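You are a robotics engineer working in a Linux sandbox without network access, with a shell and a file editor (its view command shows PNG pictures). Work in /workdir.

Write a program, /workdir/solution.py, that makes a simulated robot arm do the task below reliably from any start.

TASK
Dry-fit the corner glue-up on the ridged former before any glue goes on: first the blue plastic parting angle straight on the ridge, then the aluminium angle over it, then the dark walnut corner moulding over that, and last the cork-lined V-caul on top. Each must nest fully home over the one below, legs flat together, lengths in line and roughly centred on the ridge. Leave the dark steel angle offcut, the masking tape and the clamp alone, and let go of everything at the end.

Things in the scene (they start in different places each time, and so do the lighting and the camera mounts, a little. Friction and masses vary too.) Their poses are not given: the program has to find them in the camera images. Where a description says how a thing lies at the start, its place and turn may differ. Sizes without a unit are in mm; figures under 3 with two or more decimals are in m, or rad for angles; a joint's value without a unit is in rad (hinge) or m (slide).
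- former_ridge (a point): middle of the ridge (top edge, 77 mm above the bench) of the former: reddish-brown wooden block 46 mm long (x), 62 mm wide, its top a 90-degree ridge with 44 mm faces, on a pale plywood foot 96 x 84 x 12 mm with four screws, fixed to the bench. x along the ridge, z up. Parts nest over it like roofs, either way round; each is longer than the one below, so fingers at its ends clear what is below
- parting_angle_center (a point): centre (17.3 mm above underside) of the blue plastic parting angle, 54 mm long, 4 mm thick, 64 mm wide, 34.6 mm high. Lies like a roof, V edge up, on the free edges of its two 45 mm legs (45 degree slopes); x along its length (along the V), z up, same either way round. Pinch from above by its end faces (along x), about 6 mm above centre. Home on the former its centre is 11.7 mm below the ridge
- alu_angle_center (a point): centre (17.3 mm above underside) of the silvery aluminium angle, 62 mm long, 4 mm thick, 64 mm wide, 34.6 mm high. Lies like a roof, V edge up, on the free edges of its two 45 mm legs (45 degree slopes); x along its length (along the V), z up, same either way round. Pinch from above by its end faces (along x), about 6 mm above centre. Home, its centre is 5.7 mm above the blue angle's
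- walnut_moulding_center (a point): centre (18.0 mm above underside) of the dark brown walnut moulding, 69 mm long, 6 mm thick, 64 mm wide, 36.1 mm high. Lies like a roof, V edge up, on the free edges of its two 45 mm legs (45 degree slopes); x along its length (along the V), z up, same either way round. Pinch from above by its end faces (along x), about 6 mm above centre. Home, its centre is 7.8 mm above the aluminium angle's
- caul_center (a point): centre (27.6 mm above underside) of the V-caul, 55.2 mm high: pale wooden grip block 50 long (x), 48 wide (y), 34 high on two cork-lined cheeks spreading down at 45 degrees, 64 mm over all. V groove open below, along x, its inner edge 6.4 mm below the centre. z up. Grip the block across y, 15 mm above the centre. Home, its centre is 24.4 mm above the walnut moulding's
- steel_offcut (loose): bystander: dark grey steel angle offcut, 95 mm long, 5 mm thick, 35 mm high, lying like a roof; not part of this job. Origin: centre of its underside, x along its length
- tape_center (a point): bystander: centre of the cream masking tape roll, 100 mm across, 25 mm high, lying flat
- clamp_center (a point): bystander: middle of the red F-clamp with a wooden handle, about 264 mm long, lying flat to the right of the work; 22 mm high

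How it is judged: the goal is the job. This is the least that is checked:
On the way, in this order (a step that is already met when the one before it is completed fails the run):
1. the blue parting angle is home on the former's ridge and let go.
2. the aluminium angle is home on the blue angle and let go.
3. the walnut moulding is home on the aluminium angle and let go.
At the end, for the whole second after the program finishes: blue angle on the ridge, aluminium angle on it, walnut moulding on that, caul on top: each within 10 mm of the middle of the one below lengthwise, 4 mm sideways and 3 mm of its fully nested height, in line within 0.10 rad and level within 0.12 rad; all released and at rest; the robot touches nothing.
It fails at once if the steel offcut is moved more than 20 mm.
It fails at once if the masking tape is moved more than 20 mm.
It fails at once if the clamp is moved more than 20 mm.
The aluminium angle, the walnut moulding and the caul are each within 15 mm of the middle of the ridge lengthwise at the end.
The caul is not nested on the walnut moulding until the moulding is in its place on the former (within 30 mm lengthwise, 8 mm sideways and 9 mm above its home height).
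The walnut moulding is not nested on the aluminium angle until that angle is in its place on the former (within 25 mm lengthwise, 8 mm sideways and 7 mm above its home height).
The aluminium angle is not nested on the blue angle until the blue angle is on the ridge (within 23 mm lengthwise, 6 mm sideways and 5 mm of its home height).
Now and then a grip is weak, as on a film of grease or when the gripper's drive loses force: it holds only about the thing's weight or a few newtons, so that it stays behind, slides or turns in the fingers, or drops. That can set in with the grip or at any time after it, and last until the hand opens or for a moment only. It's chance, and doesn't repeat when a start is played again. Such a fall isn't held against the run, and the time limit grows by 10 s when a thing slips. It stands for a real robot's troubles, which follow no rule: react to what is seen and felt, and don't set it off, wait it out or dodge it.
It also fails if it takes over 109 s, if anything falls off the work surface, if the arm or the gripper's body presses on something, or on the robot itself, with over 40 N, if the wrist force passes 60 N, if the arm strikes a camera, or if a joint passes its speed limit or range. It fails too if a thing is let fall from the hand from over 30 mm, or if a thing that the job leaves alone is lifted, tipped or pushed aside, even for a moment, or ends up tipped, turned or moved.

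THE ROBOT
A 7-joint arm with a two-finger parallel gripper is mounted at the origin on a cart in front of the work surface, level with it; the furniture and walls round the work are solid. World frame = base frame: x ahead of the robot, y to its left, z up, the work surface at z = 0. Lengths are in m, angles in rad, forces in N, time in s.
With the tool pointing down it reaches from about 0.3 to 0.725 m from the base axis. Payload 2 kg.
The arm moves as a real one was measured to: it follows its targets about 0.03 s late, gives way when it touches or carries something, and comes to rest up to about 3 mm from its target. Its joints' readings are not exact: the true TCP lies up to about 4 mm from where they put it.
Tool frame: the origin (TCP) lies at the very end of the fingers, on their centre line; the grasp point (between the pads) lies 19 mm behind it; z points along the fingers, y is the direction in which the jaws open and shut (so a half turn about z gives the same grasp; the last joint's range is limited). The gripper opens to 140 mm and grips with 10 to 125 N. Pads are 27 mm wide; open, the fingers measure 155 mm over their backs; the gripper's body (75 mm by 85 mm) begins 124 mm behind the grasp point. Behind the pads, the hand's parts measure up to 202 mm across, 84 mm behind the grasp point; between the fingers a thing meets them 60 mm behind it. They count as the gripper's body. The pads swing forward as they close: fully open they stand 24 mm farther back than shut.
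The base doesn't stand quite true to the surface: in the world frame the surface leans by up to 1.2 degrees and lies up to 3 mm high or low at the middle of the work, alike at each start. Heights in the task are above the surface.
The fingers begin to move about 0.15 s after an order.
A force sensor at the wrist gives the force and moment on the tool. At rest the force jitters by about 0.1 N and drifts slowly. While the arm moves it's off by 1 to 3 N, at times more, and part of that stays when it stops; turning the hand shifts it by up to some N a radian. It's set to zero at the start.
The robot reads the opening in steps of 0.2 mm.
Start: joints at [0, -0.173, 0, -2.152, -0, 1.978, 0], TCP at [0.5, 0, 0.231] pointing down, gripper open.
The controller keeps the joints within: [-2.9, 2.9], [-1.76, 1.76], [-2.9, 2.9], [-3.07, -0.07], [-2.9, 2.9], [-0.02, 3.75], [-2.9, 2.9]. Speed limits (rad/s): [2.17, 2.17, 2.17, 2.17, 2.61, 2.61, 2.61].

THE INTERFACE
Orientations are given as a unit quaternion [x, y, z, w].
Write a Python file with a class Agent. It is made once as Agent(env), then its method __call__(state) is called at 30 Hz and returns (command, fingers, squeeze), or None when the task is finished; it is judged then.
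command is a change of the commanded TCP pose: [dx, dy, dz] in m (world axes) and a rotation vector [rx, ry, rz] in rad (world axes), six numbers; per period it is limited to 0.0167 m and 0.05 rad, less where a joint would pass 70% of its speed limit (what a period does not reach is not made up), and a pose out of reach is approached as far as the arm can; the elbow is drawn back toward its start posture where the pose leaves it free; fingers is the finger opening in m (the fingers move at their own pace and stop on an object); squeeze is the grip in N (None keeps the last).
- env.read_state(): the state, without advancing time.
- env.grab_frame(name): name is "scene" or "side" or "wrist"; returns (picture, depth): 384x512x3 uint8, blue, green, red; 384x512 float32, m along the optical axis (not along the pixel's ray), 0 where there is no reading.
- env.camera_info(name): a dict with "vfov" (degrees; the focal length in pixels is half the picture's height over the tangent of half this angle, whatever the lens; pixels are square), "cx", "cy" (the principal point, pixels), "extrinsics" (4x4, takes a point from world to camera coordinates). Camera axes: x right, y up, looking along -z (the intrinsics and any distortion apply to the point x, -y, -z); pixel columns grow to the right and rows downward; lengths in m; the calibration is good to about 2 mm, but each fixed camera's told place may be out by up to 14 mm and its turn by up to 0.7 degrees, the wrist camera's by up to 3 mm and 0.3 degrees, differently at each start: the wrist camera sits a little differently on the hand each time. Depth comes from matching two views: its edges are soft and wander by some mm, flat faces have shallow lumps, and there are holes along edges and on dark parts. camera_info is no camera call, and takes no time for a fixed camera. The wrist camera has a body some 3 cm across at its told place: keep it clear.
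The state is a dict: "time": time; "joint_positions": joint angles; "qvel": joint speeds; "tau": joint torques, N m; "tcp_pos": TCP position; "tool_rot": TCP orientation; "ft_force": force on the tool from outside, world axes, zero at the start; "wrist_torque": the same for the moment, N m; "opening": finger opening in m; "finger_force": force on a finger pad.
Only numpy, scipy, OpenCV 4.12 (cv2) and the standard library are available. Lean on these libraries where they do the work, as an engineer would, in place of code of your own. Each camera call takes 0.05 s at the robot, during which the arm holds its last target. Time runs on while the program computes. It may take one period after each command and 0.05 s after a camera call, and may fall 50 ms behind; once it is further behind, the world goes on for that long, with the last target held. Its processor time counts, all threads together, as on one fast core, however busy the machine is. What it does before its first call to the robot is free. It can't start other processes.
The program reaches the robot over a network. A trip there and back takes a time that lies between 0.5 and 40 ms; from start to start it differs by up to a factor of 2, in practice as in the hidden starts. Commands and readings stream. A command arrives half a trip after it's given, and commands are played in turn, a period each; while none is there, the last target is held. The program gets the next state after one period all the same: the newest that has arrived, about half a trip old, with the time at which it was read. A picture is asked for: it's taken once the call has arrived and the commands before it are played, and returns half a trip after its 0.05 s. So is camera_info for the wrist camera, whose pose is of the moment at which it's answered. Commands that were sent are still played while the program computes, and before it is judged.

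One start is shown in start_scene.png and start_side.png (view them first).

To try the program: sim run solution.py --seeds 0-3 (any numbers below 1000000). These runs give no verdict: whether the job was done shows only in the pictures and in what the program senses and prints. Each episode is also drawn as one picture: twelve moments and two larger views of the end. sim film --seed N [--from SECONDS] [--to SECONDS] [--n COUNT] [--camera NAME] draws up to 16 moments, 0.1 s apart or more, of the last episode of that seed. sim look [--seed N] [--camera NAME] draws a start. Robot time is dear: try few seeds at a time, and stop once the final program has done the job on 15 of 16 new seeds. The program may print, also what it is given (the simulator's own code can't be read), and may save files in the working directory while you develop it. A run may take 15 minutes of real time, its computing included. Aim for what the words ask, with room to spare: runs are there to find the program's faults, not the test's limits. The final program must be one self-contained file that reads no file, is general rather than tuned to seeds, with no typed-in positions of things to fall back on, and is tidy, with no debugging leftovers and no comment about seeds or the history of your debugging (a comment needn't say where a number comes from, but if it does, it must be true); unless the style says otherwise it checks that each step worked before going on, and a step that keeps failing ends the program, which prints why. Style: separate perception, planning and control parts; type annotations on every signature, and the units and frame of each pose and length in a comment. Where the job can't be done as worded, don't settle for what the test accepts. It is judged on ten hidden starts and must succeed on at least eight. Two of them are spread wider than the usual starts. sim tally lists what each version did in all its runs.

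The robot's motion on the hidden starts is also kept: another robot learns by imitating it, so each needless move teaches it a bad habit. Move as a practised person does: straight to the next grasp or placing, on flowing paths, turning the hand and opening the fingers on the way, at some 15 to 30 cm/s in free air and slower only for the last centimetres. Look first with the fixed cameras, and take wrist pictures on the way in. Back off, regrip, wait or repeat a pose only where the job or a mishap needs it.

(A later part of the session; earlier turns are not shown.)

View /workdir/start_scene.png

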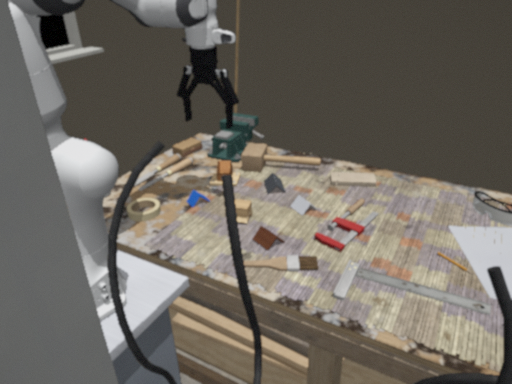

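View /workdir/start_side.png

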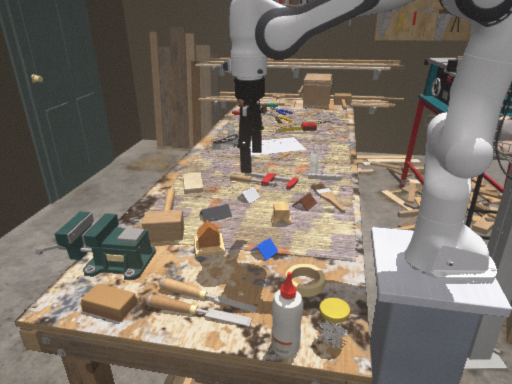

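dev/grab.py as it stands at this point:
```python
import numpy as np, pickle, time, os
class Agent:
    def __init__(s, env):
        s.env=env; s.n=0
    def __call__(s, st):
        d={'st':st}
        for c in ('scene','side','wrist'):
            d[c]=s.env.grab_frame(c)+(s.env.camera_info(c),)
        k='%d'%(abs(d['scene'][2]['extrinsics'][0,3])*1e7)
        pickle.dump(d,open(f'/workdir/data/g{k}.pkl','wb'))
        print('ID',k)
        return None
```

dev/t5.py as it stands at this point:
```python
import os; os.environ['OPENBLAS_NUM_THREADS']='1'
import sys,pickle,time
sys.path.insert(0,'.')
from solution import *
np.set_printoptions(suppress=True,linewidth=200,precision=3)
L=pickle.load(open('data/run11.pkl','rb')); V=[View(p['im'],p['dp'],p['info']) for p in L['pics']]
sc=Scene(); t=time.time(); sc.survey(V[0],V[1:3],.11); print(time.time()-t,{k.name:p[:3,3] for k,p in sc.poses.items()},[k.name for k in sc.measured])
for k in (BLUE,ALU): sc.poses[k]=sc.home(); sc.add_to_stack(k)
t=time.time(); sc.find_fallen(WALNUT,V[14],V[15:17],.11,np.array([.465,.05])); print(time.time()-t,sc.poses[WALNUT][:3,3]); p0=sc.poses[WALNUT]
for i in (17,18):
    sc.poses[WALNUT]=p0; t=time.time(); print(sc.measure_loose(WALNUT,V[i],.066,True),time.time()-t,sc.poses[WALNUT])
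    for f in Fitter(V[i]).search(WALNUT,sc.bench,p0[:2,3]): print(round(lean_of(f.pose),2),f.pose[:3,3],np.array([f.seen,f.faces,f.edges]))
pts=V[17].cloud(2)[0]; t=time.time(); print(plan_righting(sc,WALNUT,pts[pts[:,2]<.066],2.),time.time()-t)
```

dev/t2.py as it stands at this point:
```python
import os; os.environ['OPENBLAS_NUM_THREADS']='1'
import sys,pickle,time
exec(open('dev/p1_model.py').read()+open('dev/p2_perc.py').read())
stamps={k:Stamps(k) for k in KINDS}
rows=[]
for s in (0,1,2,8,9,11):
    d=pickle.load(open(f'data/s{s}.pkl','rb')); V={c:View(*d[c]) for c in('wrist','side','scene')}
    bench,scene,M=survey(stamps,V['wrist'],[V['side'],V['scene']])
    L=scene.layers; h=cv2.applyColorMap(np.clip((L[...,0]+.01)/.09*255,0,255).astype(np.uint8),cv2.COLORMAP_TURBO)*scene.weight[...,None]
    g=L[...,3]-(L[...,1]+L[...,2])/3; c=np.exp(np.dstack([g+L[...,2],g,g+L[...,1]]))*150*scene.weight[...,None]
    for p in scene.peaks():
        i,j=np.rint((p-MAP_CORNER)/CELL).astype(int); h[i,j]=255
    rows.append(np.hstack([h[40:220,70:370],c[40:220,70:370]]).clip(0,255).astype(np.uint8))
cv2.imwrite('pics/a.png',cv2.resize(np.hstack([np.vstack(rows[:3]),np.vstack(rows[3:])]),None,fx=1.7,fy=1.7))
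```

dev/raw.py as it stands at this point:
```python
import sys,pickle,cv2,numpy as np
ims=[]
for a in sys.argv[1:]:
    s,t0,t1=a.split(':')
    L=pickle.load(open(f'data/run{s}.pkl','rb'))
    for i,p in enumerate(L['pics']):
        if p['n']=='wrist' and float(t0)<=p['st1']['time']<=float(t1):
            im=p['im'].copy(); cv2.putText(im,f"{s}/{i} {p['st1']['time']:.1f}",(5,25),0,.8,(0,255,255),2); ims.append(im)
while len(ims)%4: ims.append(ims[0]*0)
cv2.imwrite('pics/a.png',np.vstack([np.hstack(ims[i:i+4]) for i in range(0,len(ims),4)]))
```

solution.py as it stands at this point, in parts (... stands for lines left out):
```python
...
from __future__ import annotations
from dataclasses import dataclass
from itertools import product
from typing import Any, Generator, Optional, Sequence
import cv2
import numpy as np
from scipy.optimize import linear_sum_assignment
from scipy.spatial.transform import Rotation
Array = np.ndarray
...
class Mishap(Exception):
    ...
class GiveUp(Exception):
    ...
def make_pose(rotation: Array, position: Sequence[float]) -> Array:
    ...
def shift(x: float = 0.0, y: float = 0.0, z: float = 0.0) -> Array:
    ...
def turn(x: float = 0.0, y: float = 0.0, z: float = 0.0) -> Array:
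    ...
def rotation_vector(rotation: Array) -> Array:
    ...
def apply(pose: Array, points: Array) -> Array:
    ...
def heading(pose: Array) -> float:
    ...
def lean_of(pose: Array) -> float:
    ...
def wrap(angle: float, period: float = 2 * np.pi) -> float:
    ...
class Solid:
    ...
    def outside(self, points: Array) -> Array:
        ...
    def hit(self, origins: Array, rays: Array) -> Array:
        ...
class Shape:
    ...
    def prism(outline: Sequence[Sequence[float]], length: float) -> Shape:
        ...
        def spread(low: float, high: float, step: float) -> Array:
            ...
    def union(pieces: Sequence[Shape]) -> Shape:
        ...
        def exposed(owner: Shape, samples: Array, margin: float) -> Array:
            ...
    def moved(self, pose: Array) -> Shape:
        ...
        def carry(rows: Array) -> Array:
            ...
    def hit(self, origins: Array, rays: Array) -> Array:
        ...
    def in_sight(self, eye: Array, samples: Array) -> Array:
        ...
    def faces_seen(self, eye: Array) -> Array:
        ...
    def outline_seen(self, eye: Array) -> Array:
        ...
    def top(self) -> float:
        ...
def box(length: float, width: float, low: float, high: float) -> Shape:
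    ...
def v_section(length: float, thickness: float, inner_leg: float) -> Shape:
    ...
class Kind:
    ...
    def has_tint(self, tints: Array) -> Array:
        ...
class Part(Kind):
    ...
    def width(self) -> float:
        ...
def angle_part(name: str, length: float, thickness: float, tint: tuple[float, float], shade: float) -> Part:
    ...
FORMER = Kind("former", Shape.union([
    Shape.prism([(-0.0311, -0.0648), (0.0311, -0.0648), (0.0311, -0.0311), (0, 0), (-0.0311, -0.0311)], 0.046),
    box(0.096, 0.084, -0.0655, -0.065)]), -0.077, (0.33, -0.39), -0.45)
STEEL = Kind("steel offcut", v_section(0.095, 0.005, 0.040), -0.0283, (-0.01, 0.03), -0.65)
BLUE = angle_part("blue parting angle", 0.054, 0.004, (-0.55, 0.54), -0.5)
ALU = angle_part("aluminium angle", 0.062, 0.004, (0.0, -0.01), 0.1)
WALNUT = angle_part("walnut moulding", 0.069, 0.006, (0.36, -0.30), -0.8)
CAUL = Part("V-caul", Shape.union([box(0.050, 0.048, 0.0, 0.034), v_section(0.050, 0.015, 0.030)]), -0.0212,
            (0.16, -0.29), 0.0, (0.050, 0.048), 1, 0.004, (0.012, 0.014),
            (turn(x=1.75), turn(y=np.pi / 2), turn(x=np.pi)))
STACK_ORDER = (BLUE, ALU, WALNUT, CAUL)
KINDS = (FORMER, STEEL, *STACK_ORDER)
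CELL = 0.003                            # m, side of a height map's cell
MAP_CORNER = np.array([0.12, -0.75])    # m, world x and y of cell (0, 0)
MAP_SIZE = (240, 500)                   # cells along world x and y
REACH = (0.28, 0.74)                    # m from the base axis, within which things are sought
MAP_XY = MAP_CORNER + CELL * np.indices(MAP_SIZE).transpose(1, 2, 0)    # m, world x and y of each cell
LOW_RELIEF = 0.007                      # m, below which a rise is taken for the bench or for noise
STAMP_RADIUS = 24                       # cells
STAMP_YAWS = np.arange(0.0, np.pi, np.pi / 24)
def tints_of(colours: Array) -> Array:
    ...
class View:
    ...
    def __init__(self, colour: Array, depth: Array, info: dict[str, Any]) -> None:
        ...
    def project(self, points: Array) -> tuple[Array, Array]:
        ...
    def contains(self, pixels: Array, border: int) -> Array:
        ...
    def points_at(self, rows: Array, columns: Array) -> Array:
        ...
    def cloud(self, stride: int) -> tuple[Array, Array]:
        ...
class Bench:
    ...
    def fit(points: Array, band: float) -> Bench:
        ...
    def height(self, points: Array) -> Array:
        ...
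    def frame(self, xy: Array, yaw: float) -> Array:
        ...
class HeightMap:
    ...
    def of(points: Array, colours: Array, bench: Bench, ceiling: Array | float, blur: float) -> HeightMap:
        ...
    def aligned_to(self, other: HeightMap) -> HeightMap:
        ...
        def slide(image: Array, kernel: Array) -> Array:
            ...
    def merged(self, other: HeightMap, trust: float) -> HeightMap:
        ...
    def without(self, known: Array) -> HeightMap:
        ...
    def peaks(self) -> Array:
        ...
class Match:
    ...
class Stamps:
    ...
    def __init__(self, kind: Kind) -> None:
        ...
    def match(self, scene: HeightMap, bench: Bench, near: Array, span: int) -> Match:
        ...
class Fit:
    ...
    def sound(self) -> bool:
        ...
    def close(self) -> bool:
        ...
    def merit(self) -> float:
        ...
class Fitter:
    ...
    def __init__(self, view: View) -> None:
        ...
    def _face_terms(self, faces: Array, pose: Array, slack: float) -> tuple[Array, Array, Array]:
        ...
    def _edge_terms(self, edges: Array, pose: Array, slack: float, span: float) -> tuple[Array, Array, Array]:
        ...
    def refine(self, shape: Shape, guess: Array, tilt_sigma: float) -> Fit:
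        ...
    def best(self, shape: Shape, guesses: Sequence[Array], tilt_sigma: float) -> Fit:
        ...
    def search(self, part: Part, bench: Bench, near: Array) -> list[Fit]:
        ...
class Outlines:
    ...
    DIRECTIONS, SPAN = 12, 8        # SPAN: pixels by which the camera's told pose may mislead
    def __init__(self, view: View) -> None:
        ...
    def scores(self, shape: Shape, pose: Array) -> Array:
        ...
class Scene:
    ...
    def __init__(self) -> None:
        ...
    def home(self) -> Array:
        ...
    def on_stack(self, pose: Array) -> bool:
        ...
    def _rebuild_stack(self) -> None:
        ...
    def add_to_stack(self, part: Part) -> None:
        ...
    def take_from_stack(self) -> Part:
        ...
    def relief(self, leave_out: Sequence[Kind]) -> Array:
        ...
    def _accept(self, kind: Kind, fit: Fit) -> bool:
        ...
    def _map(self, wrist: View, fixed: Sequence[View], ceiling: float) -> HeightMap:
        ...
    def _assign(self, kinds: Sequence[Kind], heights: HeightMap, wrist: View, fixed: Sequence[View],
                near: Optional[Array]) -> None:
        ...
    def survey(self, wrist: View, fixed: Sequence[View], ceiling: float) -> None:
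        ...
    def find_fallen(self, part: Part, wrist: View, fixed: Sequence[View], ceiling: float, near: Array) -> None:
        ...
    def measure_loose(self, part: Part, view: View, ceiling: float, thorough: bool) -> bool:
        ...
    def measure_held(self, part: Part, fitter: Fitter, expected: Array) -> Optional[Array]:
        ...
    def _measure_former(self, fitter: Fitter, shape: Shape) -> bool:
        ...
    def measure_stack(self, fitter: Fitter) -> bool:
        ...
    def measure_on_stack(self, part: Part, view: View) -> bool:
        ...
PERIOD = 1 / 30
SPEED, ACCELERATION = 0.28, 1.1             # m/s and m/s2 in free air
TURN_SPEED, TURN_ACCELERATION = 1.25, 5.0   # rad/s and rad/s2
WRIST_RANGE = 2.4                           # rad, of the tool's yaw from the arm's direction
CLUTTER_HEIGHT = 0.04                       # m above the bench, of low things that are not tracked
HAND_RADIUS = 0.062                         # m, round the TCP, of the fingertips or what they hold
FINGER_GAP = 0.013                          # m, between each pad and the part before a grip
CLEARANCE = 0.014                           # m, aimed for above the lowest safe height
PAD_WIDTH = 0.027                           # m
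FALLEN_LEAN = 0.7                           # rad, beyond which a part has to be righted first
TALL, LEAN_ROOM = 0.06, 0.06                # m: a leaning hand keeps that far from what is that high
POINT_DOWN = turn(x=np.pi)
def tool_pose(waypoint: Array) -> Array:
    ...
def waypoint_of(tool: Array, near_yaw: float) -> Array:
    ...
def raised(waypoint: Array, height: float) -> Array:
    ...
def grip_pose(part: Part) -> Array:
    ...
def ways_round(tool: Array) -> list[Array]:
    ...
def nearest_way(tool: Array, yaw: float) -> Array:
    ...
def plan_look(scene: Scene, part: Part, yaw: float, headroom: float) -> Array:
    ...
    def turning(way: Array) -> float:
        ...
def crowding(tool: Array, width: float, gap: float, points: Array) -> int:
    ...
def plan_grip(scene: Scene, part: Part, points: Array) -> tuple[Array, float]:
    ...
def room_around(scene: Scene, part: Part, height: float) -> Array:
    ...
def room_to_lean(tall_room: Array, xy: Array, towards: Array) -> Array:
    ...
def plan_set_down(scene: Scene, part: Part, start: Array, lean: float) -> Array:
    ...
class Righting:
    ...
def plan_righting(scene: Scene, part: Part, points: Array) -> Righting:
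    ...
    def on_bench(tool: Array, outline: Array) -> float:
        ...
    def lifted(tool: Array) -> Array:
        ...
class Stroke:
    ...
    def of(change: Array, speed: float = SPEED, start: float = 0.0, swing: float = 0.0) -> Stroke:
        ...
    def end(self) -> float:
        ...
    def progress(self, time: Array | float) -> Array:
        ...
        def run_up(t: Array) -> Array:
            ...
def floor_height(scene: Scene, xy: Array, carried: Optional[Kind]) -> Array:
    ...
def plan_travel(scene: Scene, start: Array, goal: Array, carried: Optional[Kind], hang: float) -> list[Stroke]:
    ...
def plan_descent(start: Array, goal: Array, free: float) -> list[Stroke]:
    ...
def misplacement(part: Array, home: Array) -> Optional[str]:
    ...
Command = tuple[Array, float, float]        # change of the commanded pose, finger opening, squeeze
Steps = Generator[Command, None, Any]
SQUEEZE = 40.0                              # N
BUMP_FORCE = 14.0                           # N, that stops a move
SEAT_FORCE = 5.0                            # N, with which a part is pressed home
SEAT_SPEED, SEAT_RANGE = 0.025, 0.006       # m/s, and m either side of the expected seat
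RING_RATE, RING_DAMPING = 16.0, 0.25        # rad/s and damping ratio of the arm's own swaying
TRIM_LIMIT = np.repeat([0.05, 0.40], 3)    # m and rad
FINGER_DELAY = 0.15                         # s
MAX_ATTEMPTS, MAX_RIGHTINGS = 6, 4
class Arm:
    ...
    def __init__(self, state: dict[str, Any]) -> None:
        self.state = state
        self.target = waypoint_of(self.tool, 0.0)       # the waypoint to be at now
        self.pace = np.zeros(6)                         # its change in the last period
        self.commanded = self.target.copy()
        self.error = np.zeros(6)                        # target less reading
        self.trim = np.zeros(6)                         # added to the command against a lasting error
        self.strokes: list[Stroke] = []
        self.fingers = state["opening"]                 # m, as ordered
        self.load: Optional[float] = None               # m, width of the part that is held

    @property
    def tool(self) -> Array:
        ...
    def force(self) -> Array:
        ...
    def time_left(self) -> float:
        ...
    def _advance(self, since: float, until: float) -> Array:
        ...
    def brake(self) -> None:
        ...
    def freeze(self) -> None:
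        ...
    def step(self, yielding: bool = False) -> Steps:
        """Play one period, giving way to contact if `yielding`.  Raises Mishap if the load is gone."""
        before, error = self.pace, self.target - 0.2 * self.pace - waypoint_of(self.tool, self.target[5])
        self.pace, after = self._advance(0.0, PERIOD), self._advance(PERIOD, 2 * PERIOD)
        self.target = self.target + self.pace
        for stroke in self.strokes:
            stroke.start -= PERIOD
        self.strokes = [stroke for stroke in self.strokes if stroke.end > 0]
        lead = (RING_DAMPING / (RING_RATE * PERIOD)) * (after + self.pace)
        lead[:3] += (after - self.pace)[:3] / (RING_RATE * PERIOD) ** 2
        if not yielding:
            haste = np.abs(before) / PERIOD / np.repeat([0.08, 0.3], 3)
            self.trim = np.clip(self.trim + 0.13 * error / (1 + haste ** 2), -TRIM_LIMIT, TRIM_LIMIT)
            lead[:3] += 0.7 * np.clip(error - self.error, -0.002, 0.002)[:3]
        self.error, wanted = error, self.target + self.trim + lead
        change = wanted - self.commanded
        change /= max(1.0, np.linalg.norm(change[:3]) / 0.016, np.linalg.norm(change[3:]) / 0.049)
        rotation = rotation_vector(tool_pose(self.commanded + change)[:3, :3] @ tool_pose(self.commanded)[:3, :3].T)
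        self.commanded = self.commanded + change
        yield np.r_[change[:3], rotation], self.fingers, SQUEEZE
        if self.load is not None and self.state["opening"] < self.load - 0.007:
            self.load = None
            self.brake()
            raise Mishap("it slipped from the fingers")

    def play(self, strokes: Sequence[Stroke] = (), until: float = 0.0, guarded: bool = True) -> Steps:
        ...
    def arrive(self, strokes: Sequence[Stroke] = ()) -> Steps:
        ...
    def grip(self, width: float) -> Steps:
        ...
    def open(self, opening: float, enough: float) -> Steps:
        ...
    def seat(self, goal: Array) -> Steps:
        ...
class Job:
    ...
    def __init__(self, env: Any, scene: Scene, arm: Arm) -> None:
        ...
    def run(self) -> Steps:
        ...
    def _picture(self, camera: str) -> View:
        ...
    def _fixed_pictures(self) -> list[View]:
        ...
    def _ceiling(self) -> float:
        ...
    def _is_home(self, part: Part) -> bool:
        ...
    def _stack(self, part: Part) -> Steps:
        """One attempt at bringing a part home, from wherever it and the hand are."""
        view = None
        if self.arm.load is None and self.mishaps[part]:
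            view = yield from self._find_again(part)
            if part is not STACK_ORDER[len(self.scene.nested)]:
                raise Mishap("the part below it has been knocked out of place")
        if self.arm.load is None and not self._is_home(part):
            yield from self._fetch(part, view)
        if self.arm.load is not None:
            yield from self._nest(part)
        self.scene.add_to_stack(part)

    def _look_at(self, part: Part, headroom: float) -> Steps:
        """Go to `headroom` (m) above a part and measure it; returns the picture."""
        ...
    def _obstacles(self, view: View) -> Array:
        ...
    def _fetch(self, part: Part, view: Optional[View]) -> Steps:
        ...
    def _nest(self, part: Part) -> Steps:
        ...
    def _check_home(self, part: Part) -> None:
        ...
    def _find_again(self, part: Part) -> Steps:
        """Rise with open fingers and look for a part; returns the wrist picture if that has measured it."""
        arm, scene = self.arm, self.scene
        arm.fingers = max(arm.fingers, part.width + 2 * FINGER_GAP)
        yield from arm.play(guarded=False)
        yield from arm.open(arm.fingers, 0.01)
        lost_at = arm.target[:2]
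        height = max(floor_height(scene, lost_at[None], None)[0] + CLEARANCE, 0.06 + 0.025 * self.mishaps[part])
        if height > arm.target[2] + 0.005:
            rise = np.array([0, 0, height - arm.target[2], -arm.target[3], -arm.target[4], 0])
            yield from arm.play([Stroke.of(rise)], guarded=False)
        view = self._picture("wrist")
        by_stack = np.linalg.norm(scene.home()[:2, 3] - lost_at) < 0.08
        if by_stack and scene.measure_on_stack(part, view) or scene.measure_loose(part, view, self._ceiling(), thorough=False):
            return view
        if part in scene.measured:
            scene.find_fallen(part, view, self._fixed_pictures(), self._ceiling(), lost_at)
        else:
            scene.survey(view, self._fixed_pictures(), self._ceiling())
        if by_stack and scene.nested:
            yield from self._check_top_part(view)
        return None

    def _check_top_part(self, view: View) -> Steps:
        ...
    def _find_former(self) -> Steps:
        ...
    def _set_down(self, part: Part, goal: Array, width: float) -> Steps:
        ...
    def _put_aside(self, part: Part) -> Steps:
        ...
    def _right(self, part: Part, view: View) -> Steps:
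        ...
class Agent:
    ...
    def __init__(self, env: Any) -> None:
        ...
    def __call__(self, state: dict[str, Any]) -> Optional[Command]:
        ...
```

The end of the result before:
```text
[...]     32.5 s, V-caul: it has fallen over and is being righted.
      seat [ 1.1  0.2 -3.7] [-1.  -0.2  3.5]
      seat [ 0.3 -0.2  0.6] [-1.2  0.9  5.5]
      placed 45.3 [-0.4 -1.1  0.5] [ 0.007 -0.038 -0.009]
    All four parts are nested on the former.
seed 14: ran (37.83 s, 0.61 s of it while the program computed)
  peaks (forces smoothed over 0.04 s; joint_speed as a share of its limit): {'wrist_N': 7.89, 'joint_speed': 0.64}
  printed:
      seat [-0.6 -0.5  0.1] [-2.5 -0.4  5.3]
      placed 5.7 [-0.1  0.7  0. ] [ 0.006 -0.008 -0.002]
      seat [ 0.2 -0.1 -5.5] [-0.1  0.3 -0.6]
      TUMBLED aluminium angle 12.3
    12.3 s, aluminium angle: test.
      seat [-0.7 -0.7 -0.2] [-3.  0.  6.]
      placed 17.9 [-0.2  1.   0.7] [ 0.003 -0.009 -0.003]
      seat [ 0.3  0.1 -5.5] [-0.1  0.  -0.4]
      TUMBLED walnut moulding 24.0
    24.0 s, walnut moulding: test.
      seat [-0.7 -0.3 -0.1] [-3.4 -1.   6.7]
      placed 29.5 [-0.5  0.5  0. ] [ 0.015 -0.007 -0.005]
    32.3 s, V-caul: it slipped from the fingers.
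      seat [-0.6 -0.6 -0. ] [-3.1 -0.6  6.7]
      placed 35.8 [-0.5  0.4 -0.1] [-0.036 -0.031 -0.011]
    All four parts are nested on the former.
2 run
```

```bash
cd /workdir; python3 - <<'E'
p=open('dev/p4_ctl.py').read()
p=p.replace('''width of the part that is held
''','''width of the part that is held
        self.held_at: Optional[Array] = None            # m, world xy at which it was last in the fingers
''').replace('''        if self.load is not None and self.state["opening"] < self.load - 0.007:
            self.load = None
            self.brake()
            raise Mishap("it slipped from the fingers")
''','''        if self.load is not None:
            self.held_at = self.target[:2]
            if self.state["opening"] < self.load - 0.007:
                self.load = None
                self.brake()
                raise Mishap("it slipped from the fingers")
''').replace('''        self.scene.add_to_stack(part)

''','''        self.scene.add_to_stack(part)
        self.arm.held_at = None

''').replace('''        lost_at = arm.target[:2]
''','''        strayed = arm.held_at is not None and np.linalg.norm(arm.held_at - arm.target[:2]) > 0.06
        lost_at = arm.held_at if strayed else arm.target[:2]
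''').replace('''        if height > arm.target[2] + 0.005:
''','''        if strayed:
            lookout = nearest_way(shift(*lost_at, height) @ turn(z=arm.target[5]) @ POINT_DOWN, arm.target[5])
            yield from arm.arrive(plan_travel(scene, arm.target, lookout, None, 0.0))
        elif height > arm.target[2] + 0.005:
''')
open('dev/p4_ctl.py','w').write(p)
E
cat dev/p1_model.py dev/p2_perc.py dev/p3_plan.py dev/p4_ctl.py > solution.py
sim run dev/grab.py --seeds 100-119 > /tmp/o; cat /tmp/o | awk '/^seed/{s=$2;sub(":","",s)} /ID/{print "mv data/g"$2".pkl data/s"s".pkl"}' | sh
cat > dev/t6.py <<'E'
import os; os.environ['OPENBLAS_NUM_THREADS']='1'
import sys,pickle,time
sys.path.insert(0,'.')
from solution import *
sc0=Scene(); ims=[]
for s in [*range(14),*range(100,120)]:
    d=pickle.load(open(f'data/s{s}.pkl','rb')); V=[View(*d[c]) for c in('wrist','side','scene')]
    sc=Scene.__new__(Scene); sc.__dict__=dict(sc0.__dict__,poses={},measured=set(),clutter=sc0.clutter.copy()); sc.survey(V[0],V[1:],.11)
    H=sc._map(V[0],V[1:],.11); P=H.peaks(); free=[p for p in P if min(np.linalg.norm(p-q[:2,3]) for q in sc.poses.values())>.05]
    O=[Outlines(v) for v in V[1:]]; o=f'{s:3d} '
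    for k,p in sc.poses.items():
        m=sc.stamps[k].match(H,sc.bench,p[:2,3],4); r=min((sc.stamps[k].match(H,sc.bench,q,5) for q in free),key=lambda m:m.cost)
        e=[sum(x.scores(k.shape,z.pose) for x in O).max() for z in(m,r)]
        o+=f"{k.name[:3]} {m.cost:.2f}/{r.cost:.2f}{'!' if r.cost-m.cost<.25 else ' '}e{e[0]:.2f}/{e[1]:.2f} "
    print(o,'rmax %.3f rmin %.3f'%tuple(f(np.linalg.norm(p[:2,3]) for p in sc.poses.values()) for f in(max,min)))
    if s>=100:
        im=cv2.resize(V[1].colour,None,fx=2,fy=2)
        for k,p in sc.poses.items(): cv2.putText(im,k.name[0],tuple((V[1].project(p[None,:3,3])[0][0]*2+[12,0]).astype(int).tolist()),0,.7,(0,255,0),2)
        ims.append(im[300:600,300:720])
cv2.imwrite('pics/a.png',np.vstack([np.hstack(ims[i:i+4]) for i in range(0,20,4)]))
E
python3 dev/t6.py
```

View /workdir/pics/a.png

```text
  0 for 0.31/0.97 e1.45/0.47 ste 0.51/1.56 e1.05/1.12 blu 0.94/2.80 e1.58/1.02 alu 0.31/1.18 e1.53/0.99 wal 0.45/1.47 e1.55/1.05 V-c 0.34/1.05 e1.13/0.49  rmax 0.687 rmin 0.483
  1 for 0.34/1.04 e0.93/0.41 ste 0.34/1.62 e1.12/1.01 blu 0.75/3.02 e1.67/0.97 alu 0.65/1.46 e1.31/0.97 wal 0.22/1.34 e1.44/1.01 V-c 0.68/0.97 e1.07/0.52  rmax 0.724 rmin 0.466
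  2 for 0.37/1.07 e0.98/0.55 ste 0.90/1.59 e1.48/1.23 blu 0.33/2.97 e1.59/1.11 alu 0.94/1.45 e1.35/0.95 wal 0.34/1.46 e1.31/1.09 V-c 0.28/1.04 e0.95/0.64  rmax 0.722 rmin 0.476
  3 for 0.37/0.92 e1.32/0.51 ste 0.52/1.50 e1.05/1.16 blu 0.36/2.82 e1.54/1.03 alu 0.25/1.32 e1.11/1.04 wal 0.38/1.29 e1.45/1.08 V-c 0.40/0.99 e1.09/0.52  rmax 0.712 rmin 0.458
  4 for 0.49/0.95 e1.40/0.44 ste 0.28/1.43 e1.20/1.10 blu 0.69/2.95 e1.45/0.98 alu 0.26/1.41 e1.51/0.98 wal 0.52/1.33 e1.35/1.01 V-c 0.34/0.90 e1.05/0.41  rmax 0.694 rmin 0.471
  5 for 0.46/0.96 e1.45/0.37 ste 0.18/1.57 e1.21/1.11 blu 0.37/2.96 e1.68/1.21 alu 0.43/1.36 e1.12/1.19 wal 0.41/1.18 e1.61/1.06 V-c 0.59/1.08 e1.06/0.42  rmax 0.718 rmin 0.454
  6 for 0.42/0.97 e1.36/0.42 ste 0.19/1.44 e1.25/1.08 blu 0.38/2.69 e1.47/0.98 alu 0.61/1.09 e1.39/0.95 wal 0.23/1.30 e1.48/1.03 V-c 0.50/1.11 e0.99/0.39  rmax 0.703 rmin 0.488
  7 for 0.39/1.06 e1.49/0.36 ste 0.24/1.44 e1.45/1.24 blu 0.53/2.87 e1.34/1.12 alu 0.62/1.38 e1.34/1.09 wal 0.30/1.30 e1.27/1.15 V-c 0.50/1.29 e1.21/0.36  rmax 0.645 rmin 0.466
  8 for 0.26/0.98 e0.96/0.35 ste 0.44/1.57 e1.29/1.02 blu 0.47/2.94 e1.30/1.06 alu 0.37/1.31 e1.58/0.92 wal 0.92/1.35 e1.27/0.97 V-c 0.58/1.00 e1.06/0.46  rmax 0.696 rmin 0.320
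  9 for 0.30/1.05 e1.39/0.36 ste 0.24/1.37 e1.40/1.02 blu 0.59/2.85 e1.28/0.97 alu 0.91/1.23 e1.30/0.98 wal 0.28/1.20 e1.41/1.00 V-c 0.27/1.12 e1.21/0.34  rmax 0.680 rmin 0.470
 10 for 0.31/0.92 e1.15/0.33 ste 0.28/1.59 e0.94/1.00 blu 0.47/3.00 e1.45/0.58 alu 0.30/1.42 e1.30/0.59 wal 0.26/1.47 e1.07/0.92 V-c 0.35/0.84 e0.77/0.35  rmax 0.685 rmin 0.471
 11 for 0.27/0.94 e0.88/0.31 ste 0.29/1.62 e1.16/0.97 blu 0.39/2.79 e1.50/0.95 alu 0.78/1.22 e1.07/1.00 wal 0.23/1.39 e1.14/0.97 V-c 0.59/0.89 e0.90/0.35  rmax 0.692 rmin 0.465
 12 for 0.21/1.01 e1.53/0.53 ste 0.46/1.49 e1.35/1.01 blu 0.40/2.87 e1.49/1.07 alu 0.37/1.25 e1.40/1.07 wal 0.64/1.45 e1.60/1.07 V-c 0.25/1.08 e1.00/0.59  rmax 0.686 rmin 0.439
 13 for 0.27/1.12 e1.20/0.40 ste 0.42/1.52 e1.38/1.09 blu 0.54/2.87 e1.55/1.00 alu 0.38/1.36 e1.57/1.05 wal 0.27/1.29 e1.19/1.08 V-c 0.20/1.40 e1.21/0.48  rmax 0.623 rmin 0.431
100 for 0.64/0.99 e1.55/0.43 ste 0.32/1.45 e1.38/1.15 blu 0.38/2.97 e1.70/1.04 alu 0.29/1.33 e1.39/1.01 wal 0.23/1.27 e1.54/1.12 V-c 0.59/1.02 e1.23/0.51  rmax 0.703 rmin 0.488
101 for 0.24/1.05 e1.37/0.49 ste 0.49/1.48 e1.50/1.01 blu 0.35/2.83 e1.58/1.08 alu 0.52/1.32 e1.42/1.06 wal 0.40/1.25 e1.23/1.03 V-c 0.29/1.24 e1.08/0.48  rmax 0.705 rmin 0.436
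102 for 0.47/0.93 e1.28/0.31 ste 0.40/1.45 e1.08/0.94 blu 0.29/2.90 e1.37/1.03 alu 0.33/1.36 e1.40/0.97 wal 0.20/1.39 e1.23/0.91 V-c 0.28/0.58 e1.16/0.36  rmax 0.664 rmin 0.383
103 for 0.41/1.01 e1.53/0.39 ste 0.26/1.35 e1.22/1.16 blu 0.44/2.86 e1.60/1.07 alu 0.61/1.24 e1.48/1.09 wal 0.37/1.23 e1.32/1.15 V-c 0.31/1.03 e1.14/0.39  rmax 0.720 rmin 0.432
104 for 0.39/1.02 e1.41/0.34 ste 0.30/1.55 e0.99/0.96 blu 0.41/2.90 e1.49/1.03 alu 0.31/1.29 e1.53/1.03 wal 0.59/1.45 e1.49/0.93 V-c 0.67/1.13 e1.18/0.41  rmax 0.667 rmin 0.469
105 for 0.26/1.14 e1.50/0.51 ste 0.48/1.78 e1.40/1.17 blu 0.50/2.89 e1.74/0.99 alu 0.28/1.38 e1.37/1.04 wal 0.27/1.53 e1.43/1.02 V-c 0.37/1.27 e1.06/0.62  rmax 0.696 rmin 0.467
106 for 0.34/1.00 e1.33/0.48 ste 0.20/1.46 e1.15/1.13 blu 0.61/2.81 e1.67/1.06 alu 0.87/1.25 e0.98/1.07 wal 0.46/1.27 e1.53/1.10 V-c 0.47/1.06 e0.82/0.60  rmax 0.692 rmin 0.424
107 for 0.22/1.05 e1.32/0.39 ste 0.67/1.63 e1.56/1.15 blu 0.56/3.01 e1.56/0.79 alu 0.79/1.40 e1.32/1.11 wal 0.34/1.50 e1.34/1.08 V-c 0.32/1.17 e0.92/0.44  rmax 0.678 rmin 0.468
108 for 0.54/1.03 e1.24/0.35 ste 0.29/1.62 e1.28/1.15 blu 0.41/2.69 e1.60/1.02 alu 0.31/1.10 e1.60/0.99 wal 0.42/1.28 e1.42/1.03 V-c 0.58/1.13 e1.06/0.39  rmax 0.711 rmin 0.463
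109 for 0.24/0.96 e1.37/0.50 ste 0.23/1.44 e1.32/1.14 blu 0.56/2.88 e1.31/1.03 alu 0.28/1.30 e1.23/1.06 wal 0.50/1.26 e1.42/1.12 V-c 0.50/0.95 e1.07/0.56  rmax 0.675 rmin 0.421
110 for 0.40/0.99 e0.97/0.35 ste 0.24/1.60 e1.06/1.00 blu 0.37/3.05 e1.46/0.94 alu 0.27/1.37 e1.41/1.00 wal 0.36/1.44 e1.18/0.95 V-c 0.31/0.92 e1.01/0.34  rmax 0.659 rmin 0.431
111 for 0.64/1.08 e1.27/0.33 ste 0.30/1.81 e1.35/0.90 blu 0.60/3.18 e1.52/0.84 alu 0.33/1.65 e1.34/0.89 wal 0.38/1.55 e1.30/0.83 V-c 0.36/1.09 e0.97/0.38  rmax 0.689 rmin 0.478
112 for 0.42/0.97 e1.19/0.36 ste 0.31/1.42 e1.47/0.97 blu 0.29/2.85 e1.51/0.92 alu 0.31/1.26 e1.49/0.93 wal 0.29/1.18 e1.36/0.92 V-c 0.64/0.97 e0.98/0.50  rmax 0.712 rmin 0.458
113 for 0.29/1.05 e1.36/0.35 ste 0.52/1.60 e1.42/0.91 blu 0.41/3.07 e1.45/0.99 alu 0.62/1.53 e1.41/1.02 wal 0.25/1.43 e1.65/0.98 V-c 0.28/1.17 e1.21/0.32  rmax 0.714 rmin 0.468
114 for 0.30/1.19 e1.39/0.37 ste 0.20/1.56 e1.12/1.16 blu 0.55/2.98 e1.41/1.04 alu 0.35/1.36 e1.31/0.76 wal 0.33/1.44 e1.35/1.11 V-c 0.49/0.99 e1.21/0.49  rmax 0.687 rmin 0.474
115 for 0.39/0.95 e1.24/0.33 ste 0.33/1.66 e1.12/1.06 blu 0.37/2.94 e1.50/0.99 alu 0.57/1.32 e1.44/1.01 wal 0.28/1.42 e1.11/1.01 V-c 0.31/0.79 e1.11/0.33  rmax 0.702 rmin 0.414
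116 for 0.27/1.07 e1.39/0.38 ste 0.28/1.49 e1.17/1.08 blu 0.41/2.92 e1.74/1.01 alu 0.26/1.27 e1.31/1.01 wal 0.49/1.29 e1.40/1.03 V-c 0.51/1.32 e1.09/0.41  rmax 0.697 rmin 0.468
117 for 0.52/0.87 e0.90/0.31 ste 0.41/1.59 e1.01/0.89 blu 0.37/2.79 e1.48/0.90 alu 0.59/1.27 e1.39/0.90 wal 0.23/1.22 e1.14/0.82 V-c 0.23/0.98 e0.84/0.38  rmax 0.657 rmin 0.469
118 for 0.32/0.98 e1.48/0.53 ste 0.41/1.50 e1.34/1.15 blu 0.54/2.99 e1.43/1.13 alu 0.27/1.44 e1.31/1.13 wal 0.27/1.34 e1.14/1.18 V-c 0.34/0.91 e1.06/0.65  rmax 0.663 rmin 0.470
119 for 0.49/1.01 e1.45/0.38 ste 0.28/1.60 e1.40/1.07 blu 0.39/2.80 e1.59/0.98 alu 0.37/1.31 e1.27/1.02 wal 0.30/1.40 e1.46/1.03 V-c 0.26/1.04 e1.06/0.37  rmax 0.630 rmin 0.468
```

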